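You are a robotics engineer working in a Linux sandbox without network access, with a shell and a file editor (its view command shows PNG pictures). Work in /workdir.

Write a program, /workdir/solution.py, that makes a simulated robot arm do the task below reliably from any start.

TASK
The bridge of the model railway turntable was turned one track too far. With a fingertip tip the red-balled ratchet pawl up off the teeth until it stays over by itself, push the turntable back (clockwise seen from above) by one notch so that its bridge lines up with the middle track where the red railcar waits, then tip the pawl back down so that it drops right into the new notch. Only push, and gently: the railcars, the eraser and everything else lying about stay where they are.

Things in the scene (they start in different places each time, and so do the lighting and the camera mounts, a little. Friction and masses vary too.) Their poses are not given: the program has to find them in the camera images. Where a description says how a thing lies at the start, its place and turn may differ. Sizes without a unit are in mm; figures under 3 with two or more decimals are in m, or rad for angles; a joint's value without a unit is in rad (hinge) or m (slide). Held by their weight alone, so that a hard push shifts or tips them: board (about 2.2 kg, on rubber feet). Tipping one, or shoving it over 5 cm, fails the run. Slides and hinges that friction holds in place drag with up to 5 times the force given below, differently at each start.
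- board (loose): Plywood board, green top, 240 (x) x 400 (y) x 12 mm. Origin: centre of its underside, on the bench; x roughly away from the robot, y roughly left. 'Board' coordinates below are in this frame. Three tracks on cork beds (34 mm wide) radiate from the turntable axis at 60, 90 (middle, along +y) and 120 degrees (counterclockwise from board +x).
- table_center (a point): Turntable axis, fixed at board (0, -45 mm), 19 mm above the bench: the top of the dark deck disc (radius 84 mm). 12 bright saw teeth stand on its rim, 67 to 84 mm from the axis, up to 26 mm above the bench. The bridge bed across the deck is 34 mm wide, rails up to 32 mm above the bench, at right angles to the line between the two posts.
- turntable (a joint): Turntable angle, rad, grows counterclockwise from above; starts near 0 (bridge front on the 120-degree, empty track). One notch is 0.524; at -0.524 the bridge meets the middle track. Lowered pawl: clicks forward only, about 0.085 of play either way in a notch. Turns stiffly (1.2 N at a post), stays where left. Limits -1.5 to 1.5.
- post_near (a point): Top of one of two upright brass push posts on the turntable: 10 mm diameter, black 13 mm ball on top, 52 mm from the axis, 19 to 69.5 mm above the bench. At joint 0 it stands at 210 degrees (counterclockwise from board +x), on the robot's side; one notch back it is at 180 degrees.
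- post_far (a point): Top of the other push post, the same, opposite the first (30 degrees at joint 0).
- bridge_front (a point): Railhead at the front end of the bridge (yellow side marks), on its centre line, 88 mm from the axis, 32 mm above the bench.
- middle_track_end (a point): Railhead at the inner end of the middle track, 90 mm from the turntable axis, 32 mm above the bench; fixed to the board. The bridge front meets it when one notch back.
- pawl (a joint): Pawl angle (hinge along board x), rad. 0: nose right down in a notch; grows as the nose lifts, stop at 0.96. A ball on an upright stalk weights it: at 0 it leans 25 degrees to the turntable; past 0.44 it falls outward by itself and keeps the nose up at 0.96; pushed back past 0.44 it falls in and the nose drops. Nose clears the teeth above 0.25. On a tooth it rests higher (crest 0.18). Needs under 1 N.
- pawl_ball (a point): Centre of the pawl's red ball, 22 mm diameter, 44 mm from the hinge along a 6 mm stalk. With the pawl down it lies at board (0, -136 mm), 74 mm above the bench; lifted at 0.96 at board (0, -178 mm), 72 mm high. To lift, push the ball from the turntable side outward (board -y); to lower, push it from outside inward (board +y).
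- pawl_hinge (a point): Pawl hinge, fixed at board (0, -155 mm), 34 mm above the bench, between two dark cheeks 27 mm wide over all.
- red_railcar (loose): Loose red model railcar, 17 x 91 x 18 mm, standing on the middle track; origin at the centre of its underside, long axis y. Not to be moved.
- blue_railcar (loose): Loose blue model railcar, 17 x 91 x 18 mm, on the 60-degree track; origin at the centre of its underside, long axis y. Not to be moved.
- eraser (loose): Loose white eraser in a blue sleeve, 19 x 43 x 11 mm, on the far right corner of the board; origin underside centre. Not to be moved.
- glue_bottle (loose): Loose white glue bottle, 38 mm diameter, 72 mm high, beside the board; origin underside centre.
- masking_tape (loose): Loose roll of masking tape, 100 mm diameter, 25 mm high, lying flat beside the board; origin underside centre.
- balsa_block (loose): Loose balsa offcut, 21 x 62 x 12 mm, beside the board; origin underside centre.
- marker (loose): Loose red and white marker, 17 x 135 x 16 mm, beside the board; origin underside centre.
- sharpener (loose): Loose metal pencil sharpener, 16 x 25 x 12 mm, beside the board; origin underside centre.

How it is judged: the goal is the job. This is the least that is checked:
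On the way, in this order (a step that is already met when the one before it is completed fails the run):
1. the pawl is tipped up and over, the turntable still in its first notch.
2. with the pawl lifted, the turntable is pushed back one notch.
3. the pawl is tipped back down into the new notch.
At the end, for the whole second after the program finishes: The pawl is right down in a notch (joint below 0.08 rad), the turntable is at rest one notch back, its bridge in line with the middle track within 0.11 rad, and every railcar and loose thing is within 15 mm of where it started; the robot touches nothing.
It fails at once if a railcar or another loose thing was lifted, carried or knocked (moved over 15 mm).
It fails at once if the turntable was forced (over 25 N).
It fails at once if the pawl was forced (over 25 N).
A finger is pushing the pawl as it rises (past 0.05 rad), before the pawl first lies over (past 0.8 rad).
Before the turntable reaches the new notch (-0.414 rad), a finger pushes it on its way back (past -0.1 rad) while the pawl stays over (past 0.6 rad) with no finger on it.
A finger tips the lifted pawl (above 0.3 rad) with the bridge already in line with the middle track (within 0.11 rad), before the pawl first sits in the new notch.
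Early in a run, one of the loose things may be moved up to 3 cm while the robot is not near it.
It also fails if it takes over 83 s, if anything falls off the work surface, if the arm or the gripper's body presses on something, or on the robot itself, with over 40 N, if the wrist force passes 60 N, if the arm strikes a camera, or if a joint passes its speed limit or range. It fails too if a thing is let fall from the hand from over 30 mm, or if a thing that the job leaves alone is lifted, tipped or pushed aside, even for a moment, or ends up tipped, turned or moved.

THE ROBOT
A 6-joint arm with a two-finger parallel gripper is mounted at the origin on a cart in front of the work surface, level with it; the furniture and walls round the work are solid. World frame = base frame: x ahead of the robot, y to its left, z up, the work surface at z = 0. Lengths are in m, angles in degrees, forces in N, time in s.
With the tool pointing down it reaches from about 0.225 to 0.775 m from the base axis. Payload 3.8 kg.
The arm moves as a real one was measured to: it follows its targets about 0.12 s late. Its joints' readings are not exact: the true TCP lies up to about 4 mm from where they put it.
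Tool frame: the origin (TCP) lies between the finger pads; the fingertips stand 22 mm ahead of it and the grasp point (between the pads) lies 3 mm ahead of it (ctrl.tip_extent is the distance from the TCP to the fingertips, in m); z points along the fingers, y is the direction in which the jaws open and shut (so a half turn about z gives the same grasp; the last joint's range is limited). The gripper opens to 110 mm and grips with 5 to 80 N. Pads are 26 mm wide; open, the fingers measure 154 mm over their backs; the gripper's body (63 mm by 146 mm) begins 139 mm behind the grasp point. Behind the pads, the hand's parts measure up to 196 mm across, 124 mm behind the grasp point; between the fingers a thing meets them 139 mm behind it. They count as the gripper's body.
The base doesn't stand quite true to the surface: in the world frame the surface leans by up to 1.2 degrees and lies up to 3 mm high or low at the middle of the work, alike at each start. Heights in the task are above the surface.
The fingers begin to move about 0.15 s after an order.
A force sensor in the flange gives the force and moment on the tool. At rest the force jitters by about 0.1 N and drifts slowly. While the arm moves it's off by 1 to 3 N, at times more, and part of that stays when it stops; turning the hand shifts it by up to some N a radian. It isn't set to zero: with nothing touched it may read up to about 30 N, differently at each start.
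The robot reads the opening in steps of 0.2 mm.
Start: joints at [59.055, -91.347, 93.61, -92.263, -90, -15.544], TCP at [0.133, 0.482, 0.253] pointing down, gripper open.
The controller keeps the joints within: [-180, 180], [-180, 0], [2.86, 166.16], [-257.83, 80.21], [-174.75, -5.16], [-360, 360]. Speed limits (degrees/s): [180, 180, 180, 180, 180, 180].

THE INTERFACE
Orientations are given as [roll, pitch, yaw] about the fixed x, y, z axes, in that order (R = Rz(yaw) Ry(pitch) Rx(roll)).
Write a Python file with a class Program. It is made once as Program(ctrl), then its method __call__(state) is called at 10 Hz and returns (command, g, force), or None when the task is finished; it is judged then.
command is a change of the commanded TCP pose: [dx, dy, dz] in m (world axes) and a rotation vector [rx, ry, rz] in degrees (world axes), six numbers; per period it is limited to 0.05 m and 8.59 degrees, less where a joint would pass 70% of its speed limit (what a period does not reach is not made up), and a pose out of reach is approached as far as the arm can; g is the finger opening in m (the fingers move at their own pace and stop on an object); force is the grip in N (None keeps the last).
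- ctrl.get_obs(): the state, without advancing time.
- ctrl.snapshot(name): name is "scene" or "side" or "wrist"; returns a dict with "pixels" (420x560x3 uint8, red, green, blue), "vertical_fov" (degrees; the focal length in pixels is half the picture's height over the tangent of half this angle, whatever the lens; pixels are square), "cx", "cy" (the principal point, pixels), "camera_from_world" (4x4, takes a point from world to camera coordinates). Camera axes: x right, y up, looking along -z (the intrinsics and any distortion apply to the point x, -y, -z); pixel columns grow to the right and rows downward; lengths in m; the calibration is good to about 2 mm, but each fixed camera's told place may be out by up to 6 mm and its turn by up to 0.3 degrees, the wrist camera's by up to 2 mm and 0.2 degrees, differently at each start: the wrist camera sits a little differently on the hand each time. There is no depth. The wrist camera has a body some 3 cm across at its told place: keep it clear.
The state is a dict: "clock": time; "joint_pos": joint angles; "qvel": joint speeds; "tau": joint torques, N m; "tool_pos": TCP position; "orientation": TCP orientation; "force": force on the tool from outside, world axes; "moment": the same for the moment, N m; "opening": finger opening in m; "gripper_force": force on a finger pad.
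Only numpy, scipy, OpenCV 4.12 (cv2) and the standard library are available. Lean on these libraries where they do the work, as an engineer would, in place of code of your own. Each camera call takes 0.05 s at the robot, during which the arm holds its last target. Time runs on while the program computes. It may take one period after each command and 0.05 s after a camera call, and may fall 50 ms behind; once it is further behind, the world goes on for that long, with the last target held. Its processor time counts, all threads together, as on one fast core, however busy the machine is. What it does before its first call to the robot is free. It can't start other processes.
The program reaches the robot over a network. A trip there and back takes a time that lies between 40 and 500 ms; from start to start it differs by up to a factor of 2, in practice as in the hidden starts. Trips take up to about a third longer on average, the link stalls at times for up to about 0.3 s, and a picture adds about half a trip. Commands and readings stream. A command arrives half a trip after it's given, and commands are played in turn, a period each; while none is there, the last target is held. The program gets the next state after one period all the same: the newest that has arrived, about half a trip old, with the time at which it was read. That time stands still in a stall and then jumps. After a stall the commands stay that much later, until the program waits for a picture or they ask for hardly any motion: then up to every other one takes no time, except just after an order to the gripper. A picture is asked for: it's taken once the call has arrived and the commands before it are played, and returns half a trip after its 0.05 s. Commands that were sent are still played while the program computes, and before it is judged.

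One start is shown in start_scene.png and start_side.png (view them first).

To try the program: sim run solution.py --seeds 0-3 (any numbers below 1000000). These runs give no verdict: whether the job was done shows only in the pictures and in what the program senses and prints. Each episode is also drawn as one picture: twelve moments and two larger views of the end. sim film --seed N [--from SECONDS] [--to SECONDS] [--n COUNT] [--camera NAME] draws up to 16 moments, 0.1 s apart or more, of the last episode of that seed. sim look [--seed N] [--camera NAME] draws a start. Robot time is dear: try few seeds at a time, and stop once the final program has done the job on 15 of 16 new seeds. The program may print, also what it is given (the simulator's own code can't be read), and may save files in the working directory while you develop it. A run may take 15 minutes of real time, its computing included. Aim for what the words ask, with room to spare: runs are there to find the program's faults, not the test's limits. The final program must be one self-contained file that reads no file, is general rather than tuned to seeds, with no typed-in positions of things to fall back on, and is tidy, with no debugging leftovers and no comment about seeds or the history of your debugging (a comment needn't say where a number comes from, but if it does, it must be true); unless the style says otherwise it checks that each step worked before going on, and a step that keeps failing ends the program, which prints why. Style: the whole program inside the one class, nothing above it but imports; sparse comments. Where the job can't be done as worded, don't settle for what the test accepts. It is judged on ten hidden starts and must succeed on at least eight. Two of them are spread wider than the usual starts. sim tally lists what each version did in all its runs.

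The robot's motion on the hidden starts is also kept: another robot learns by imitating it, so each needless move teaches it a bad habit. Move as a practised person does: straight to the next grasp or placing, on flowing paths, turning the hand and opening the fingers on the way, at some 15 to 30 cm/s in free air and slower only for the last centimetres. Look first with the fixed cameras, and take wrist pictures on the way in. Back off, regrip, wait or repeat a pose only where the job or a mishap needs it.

View /workdir/start_scene.png

View /workdir/start_side.png

```bash
cd /workdir; ls -la; sim --help; sim run --help; sim look --help; sim film --help; nproc; python3 -c "import cv2,scipy;print(cv2.__version__,scipy.__version__)"
```

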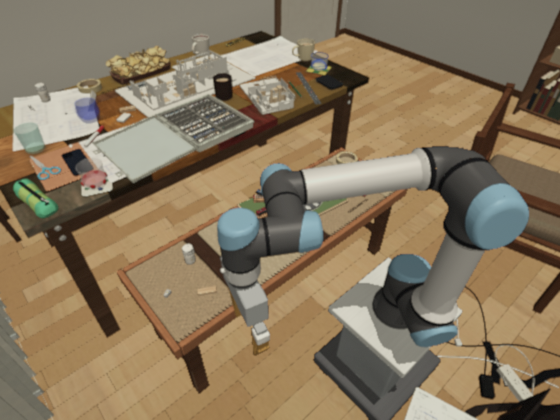

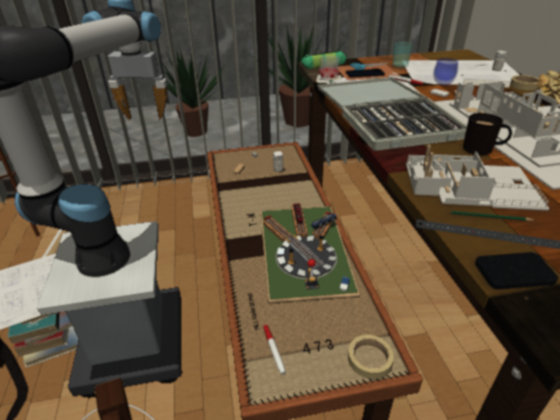

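```text
total 604
drwxr-xr-x  3 agent agent   4096 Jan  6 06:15 .
drwxr-xr-x 23 root  root    4096 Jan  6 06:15 ..
drwxr-xr-x  2 agent agent   4096 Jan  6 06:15 pics
-rw-r--r--  1 agent agent 308117 Jan  1  1970 start_scene.png
-rw-r--r--  1 agent agent 294312 Jan  1  1970 start_side.png
usage: sim [-h] {run,look,film,tally} ...

positional arguments:
  {run,look,film,tally}

options:
  -h, --help            show this help message and exit
usage: sim run [-h] [--seeds SEEDS] [--film] program

positional arguments:
  program

options:
  -h, --help     show this help message and exit
  --seeds SEEDS
  --film
usage: sim look [-h] [--seed SEED] [--camera CAMERA]

options:
  -h, --help       show this help message and exit
  --seed SEED
  --camera CAMERA
usage: sim film [-h] [--seed SEED] [--from START] [--to STOP] [--n N]
                [--camera CAMERA]

options:
  -h, --help       show this help message and exit
  --seed SEED
  --from START
  --to STOP
  --n N
  --camera CAMERA
4
4.12.0 1.16.1
```

```bash
cd /workdir; for s in 0 1 2 3; do sim look --seed $s; done; sim look --seed 0 --camera wrist; ls pics
```

```text
picture: /workdir/pics/look_1.png
picture: /workdir/pics/look_2.png
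picture: /workdir/pics/look_3.png
picture: /workdir/pics/look_4.png
picture: /workdir/pics/look_5.png
look_1.png
look_2.png
look_3.png
look_4.png
look_5.png
```

View /workdir/pics/look_1.png

View /workdir/pics/look_2.png

View /workdir/pics/look_5.png

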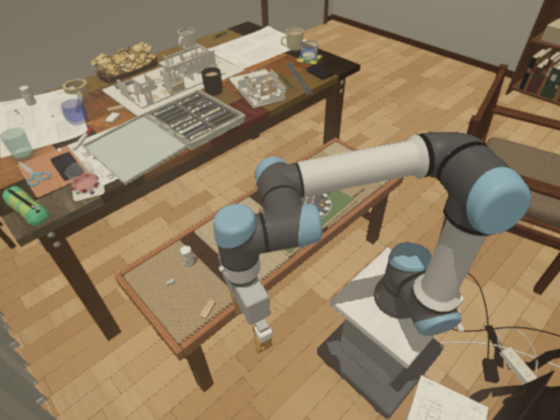

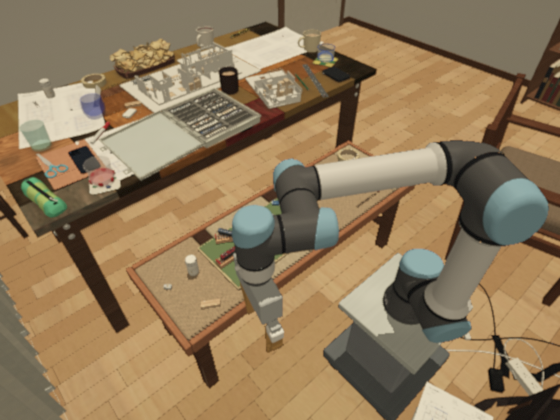

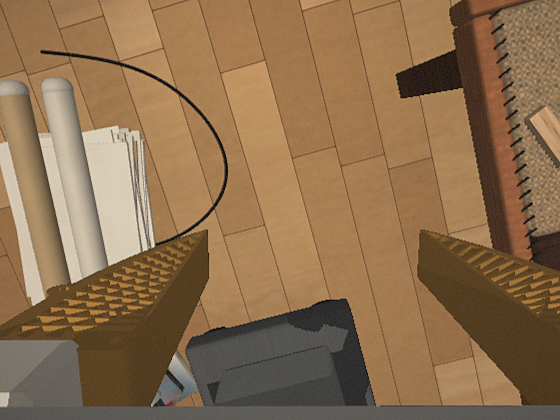

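```bash
cd /workdir; mkdir -p data; cat > probe0.py <<'E'
import numpy as np, pickle, time, os
class Program:
    def __init__(s, ctrl): s.c=ctrl
    def __call__(s, st):
        d={'st':st}
        for n in ('scene','side','wrist'):
            d[n]=s.c.snapshot(n)
        d['st2']=s.c.get_obs()
        k=len([f for f in os.listdir('/workdir/data') if f.startswith('s0_')])
        pickle.dump(d,open('/workdir/data/s0_%d_%d.pkl'%(k,np.random.default_rng().integers(1e6)),'wb'))
        np.set_printoptions(precision=4,suppress=True)
        print(st, d['st2']['clock'], s.c.tip_extent, [a for a in dir(s.c) if a[0]!='_'])
        for n in ('scene','side','wrist'):
            print(n,{k:v for k,v in d[n].items() if k not in('pixels','camera_from_world')}); print(np.linalg.inv(d[n]['camera_from_world']))
        return None
E
sim run probe0.py --seeds 0-5; ls data
```

```text
seed 0: ran (2.0 s)
  peaks (forces smoothed over 0.04 s; joint_speed as a share of its limit): {'wrist_N': 0.03, 'joint_speed': 0.0}
  printed:
    {'clock': 0.0, 'joint_pos': array([ 59.0536, -91.3471,  93.6126, -92.2629, -90.0002, -15.5476]), 'qvel': array([ 0.0412, -0.0222, -0.1232, -0.0215, -0.0961,  0.0073]), 'tau': array([  0.283 , -24.0073, -24.5285,  -2.7976,   0.0127,   0.0045]), 'tool_pos': array([0.1328, 0.482 , 0.2531]), 'orientation': array([ 179.9995,   -0.0025, -105.3988]), 'force': array([  5.3977,  10.0888, -16.8805]), 'moment': array([ 0.4303, -0.0469,  0.1105]), 'gripper_force': 0.0, 'opening': 0.11058000000000001} 0.6417 0.022 ['PlanningError', 'get_obs', 'snapshot', 'tip_extent']
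    scene {'vertical_fov': 55.70687606940899, 'cx': 279.3152238946447, 'cy': 209.287831142192}
    [[-0.6922  0.4938 -0.5263 -0.28  ]
     [-0.7211 -0.5033  0.4762  0.7435]
     [-0.0297  0.7091  0.7045  1.1182]
     [ 0.      0.      0.      1.    ]]
    side {'vertical_fov': 53.405671145346524, 'cx': 276.224551351205, 'cy': 209.19881605753994}
    [[ 0.9809  0.119  -0.154   0.3177]
     [-0.1942  0.5511 -0.8115 -1.0218]
     [-0.0117  0.8259  0.5637  0.8135]
     [ 0.      0.      0.      1.    ]]
    wrist {'vertical_fov': 51.405045617133936, 'cx': 280.7495879147699, 'cy': 211.91934714531408}
    [[ 0.9641  0.2602  0.0537  0.1336]
     [-0.2657  0.9444  0.1939  0.5491]
     [-0.0002 -0.2011  0.9796  0.4548]
     [ 0.      0.      0.      1.    ]]
seed 1: ran (1.92 s)
  peaks (forces smoothed over 0.04 s; joint_speed as a share of its limit): {'wrist_N': 0.03, 'joint_speed': 0.0}
  printed:
    {'clock': 0.0, 'joint_pos': array([ 59.055 , -91.3457,  93.6098, -92.2643, -89.9995, -15.5434]), 'qvel': array([-0.0282,  0.0267, -0.1083,  0.0161,  0.0971,  0.0949]), 'tau': array([  0.2854, -24.022 , -24.523 ,  -2.796 ,   0.0251,   0.0104]), 'tool_pos': array([0.1328, 0.4821, 0.2531]), 'orientation': array([ 179.9996,    0.0003, -105.4016]), 'force': array([ 1.4235, -9.8215, -4.3584]), 'moment': array([ 0.0205, -0.04  ,  0.1108]), 'gripper_force': 0.0, 'opening': 0.11058000000000001} 0.5583 0.022 ['PlanningError', 'get_obs', 'snapshot', 'tip_extent']
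    scene {'vertical_fov': 55.70687606940899, 'cx': 279.3152238946447, 'cy': 209.287831142192}
    [[-0.6605  0.52   -0.5416 -0.2638]
     [-0.7507 -0.4714  0.4629  0.7618]
     [-0.0146  0.7123  0.7017  1.1211]
     [ 0.      0.      0.      1.    ]]
    side {'vertical_fov': 53.405671145346524, 'cx': 276.224551351205, 'cy': 209.19881605753994}
    [[ 0.9845  0.1045 -0.141   0.3351]
     [-0.1755  0.5811 -0.7947 -1.0169]
     [-0.001   0.8071  0.5904  0.8369]
     [ 0.      0.      0.      1.    ]]
    wrist {'vertical_fov': 51.405045617133936, 'cx': 280.7495879147699, 'cy': 211.91934714531408}
    [[ 0.9641  0.2602  0.0537  0.1336]
     [-0.2657  0.9444  0.1939  0.5491]
     [-0.0002 -0.2011  0.9796  0.4548]
     [ 0.      0.      0.      1.    ]]
seed 2: ran (2.02 s)
  peaks (forces smoothed over 0.04 s; joint_speed as a share of its limit): {'wrist_N': 0.03, 'joint_speed': 0.0}
  printed:
    {'clock': 0.0, 'joint_pos': array([ 59.0571, -91.3457,  93.6112, -92.2629, -90.0016, -15.5421]), 'qvel': array([-0.0407, -0.036 ,  0.0412,  0.0565,  0.0484, -0.0665]), 'tau': array([  0.283 , -24.0318, -24.529 ,  -2.7979,   0.0137,  -0.0081]), 'tool_pos': array([0.1328, 0.482 , 0.2531]), 'orientation': array([-179.9992,   -0.0029, -105.4009]), 'force': array([ -0.4061,  -3.5752, -14.5406]), 'moment': array([-0.052 , -0.2094,  0.0542]), 'gripper_force': 0.0, 'opening': 0.11058000000000001} 0.6667 0.022 ['PlanningError', 'get_obs', 'snapshot', 'tip_extent']
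    scene {'vertical_fov': 55.70687606940899, 'cx': 279.3152238946447, 'cy': 209.287831142192}
    [[-0.6662  0.5208 -0.5338 -0.2847]
     [-0.7457 -0.4745  0.4677  0.7431]
     [-0.0097  0.7096  0.7045  1.1268]
     [ 0.      0.      0.      1.    ]]
    side {'vertical_fov': 53.405671145346524, 'cx': 276.224551351205, 'cy': 209.19881605753994}
    [[ 0.9831  0.1068 -0.1488  0.3402]
     [-0.1831  0.5474 -0.8166 -1.0219]
     [-0.0058  0.83    0.5577  0.832 ]
     [ 0.      0.      0.      1.    ]]
    wrist {'vertical_fov': 51.405045617133936, 'cx': 280.7495879147699, 'cy': 211.91934714531408}
    [[ 0.9641  0.2602  0.0537  0.1336]
     [-0.2657  0.9444  0.1939  0.5491]
     [-0.0002 -0.2011  0.9796  0.4548]
     [ 0.      0.      0.      1.    ]]
seed 3: ran (2.27 s)
  peaks (forces smoothed over 0.04 s; joint_speed as a share of its limit): {'wrist_N': 0.03, 'joint_speed': 0.0}
  printed:
    {'clock': 0.0, 'joint_pos': array([ 59.0557, -91.3464,  93.6098, -92.2629, -89.9975, -15.5441]), 'qvel': array([-0.0572,  0.0592, -0.0116,  0.0765, -0.0322, -0.0429]), 'tau': array([  0.2736, -24.0484, -24.5315,  -2.7853,   0.019 ,  -0.0016]), 'tool_pos': array([0.1328, 0.4821, 0.2531]), 'orientation': array([ 179.9974,    0.0002, -105.4002]), 'force': array([4.8239, 0.1248, 0.7321]), 'moment': array([-0.0108, -0.0577,  0.0403]), 'gripper_force': 0.0, 'opening': 0.11058000000000001} 0.8833 0.022 ['PlanningError', 'get_obs', 'snapshot', 'tip_extent']
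    scene {'vertical_fov': 55.70687606940899, 'cx': 279.3152238946447, 'cy': 209.287831142192}
    [[-0.6498  0.5376 -0.5373 -0.2752]
     [-0.7601 -0.4527  0.4662  0.7548]
     [ 0.0074  0.7114  0.7028  1.1312]
     [ 0.      0.      0.      1.    ]]
    side {'vertical_fov': 53.405671145346524, 'cx': 276.224551351205, 'cy': 209.19881605753994}
    [[ 0.9841  0.0737 -0.1617  0.3172]
     [-0.1748  0.5674 -0.8047 -1.0244]
     [ 0.0324  0.8201  0.5712  0.8284]
     [ 0.      0.      0.      1.    ]]
    wrist {'vertical_fov': 51.405045617133936, 'cx': 280.7495879147699, 'cy': 211.91934714531408}
    [[ 0.9641  0.2602  0.0537  0.1336]
     [-0.2657  0.9444  0.1939  0.5491]
     [-0.0002 -0.2011  0.9796  0.4548]
     [ 0.      0.      0.      1.    ]]
seed 4: ran (2.02 s)
  peaks (forces smoothed over 0.04 s; joint_speed as a share of its limit): {'wrist_N': 0.03, 'joint_speed': 0.0}
  printed:
    {'clock': 0.0, 'joint_pos': array([ 59.0557, -91.3457,  93.6105, -92.2622, -89.9995, -15.5448]), 'qvel': array([-0.0199,  0.0328, -0.0512, -0.0246, -0.0587,  0.0312]), 'tau': array([  0.2811, -24.0405, -24.5315,  -2.7934,   0.0037,  -0.0061]), 'tool_pos': array([0.1328, 0.482 , 0.2531]), 'orientation': array([ 179.9989,   -0.0023, -105.3995]), 'force': array([-12.169 ,  -1.1489,  -3.6056]), 'moment': array([-0.0727,  0.3535,  0.147 ]), 'gripper_force': 0.0, 'opening': 0.11058000000000001} 0.6417 0.022 ['PlanningError', 'get_obs', 'snapshot', 'tip_extent']
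    scene {'vertical_fov': 55.70687606940899, 'cx': 279.3152238946447, 'cy': 209.287831142192}
    [[-0.6688  0.5236 -0.5278 -0.2688]
     [-0.7434 -0.4747  0.4711  0.7655]
     [-0.0039  0.7075  0.7067  1.1428]
     [ 0.      0.      0.      1.    ]]
    side {'vertical_fov': 53.405671145346524, 'cx': 276.224551351205, 'cy': 209.19881605753994}
    [[ 0.9836  0.0819 -0.1609  0.3241]
     [-0.1787  0.5685 -0.8031 -1.0156]
     [ 0.0257  0.8186  0.5738  0.8373]
     [ 0.      0.      0.      1.    ]]
    wrist {'vertical_fov': 51.405045617133936, 'cx': 280.7495879147699, 'cy': 211.91934714531408}
    [[ 0.9641  0.2602  0.0537  0.1336]
     [-0.2657  0.9444  0.1939  0.5491]
     [-0.0002 -0.2011  0.9796  0.4548]
     [ 0.      0.      0.      1.    ]]
seed 5: ran (2.14 s)
  peaks (forces smoothed over 0.04 s; joint_speed as a share of its limit): {'wrist_N': 0.03, 'joint_speed': 0.0}
  printed:
    {'clock': 0.0, 'joint_pos': array([ 59.0557, -91.3478,  93.6105, -92.2657, -89.9988, -15.5469]), 'qvel': array([ 0.0183,  0.115 , -0.0716, -0.0694,  0.0185,  0.0057]), 'tau': array([  0.2822, -24.061 , -24.5427,  -2.7883,   0.0007,   0.0052]), 'tool_pos': array([0.1328, 0.4821, 0.2531]), 'orientation': array([ 179.9997,    0.0032, -105.3975]), 'force': array([  2.1898, -11.8232,  -2.3548]), 'moment': array([-0.7692, -0.0483, -0.4827]), 'gripper_force': 0.0, 'opening': 0.11058000000000001} 0.775 0.022 ['PlanningError', 'get_obs', 'snapshot', 'tip_extent']
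    scene {'vertical_fov': 55.70687606940899, 'cx': 279.3152238946447, 'cy': 209.287831142192}
    [[-0.6651  0.5036 -0.5514 -0.2731]
     [-0.7465 -0.4664  0.4746  0.7711]
     [-0.0182  0.7273  0.6861  1.1197]
     [ 0.      0.      0.      1.    ]]
    side {'vertical_fov': 53.405671145346524, 'cx': 276.224551351205, 'cy': 209.19881605753994}
    [[ 0.9869  0.0971 -0.1285  0.3462]
     [-0.1609  0.5519 -0.8182 -1.027 ]
     [-0.0085  0.8282  0.5603  0.8228]
     [ 0.      0.      0.      1.    ]]
    wrist {'vertical_fov': 51.405045617133936, 'cx': 280.7495879147699, 'cy': 211.91934714531408}
    [[ 0.9641  0.2602  0.0537  0.1336]
     [-0.2657  0.9444  0.1939  0.5491]
     [-0.0002 -0.2011  0.9796  0.4548]
     [ 0.      0.      0.      1.    ]]
6 run
s0_0_916785.pkl
s0_1_33976.pkl
s0_2_500563.pkl
s0_3_48928.pkl
s0_4_296008.pkl
s0_5_253733.pkl
```

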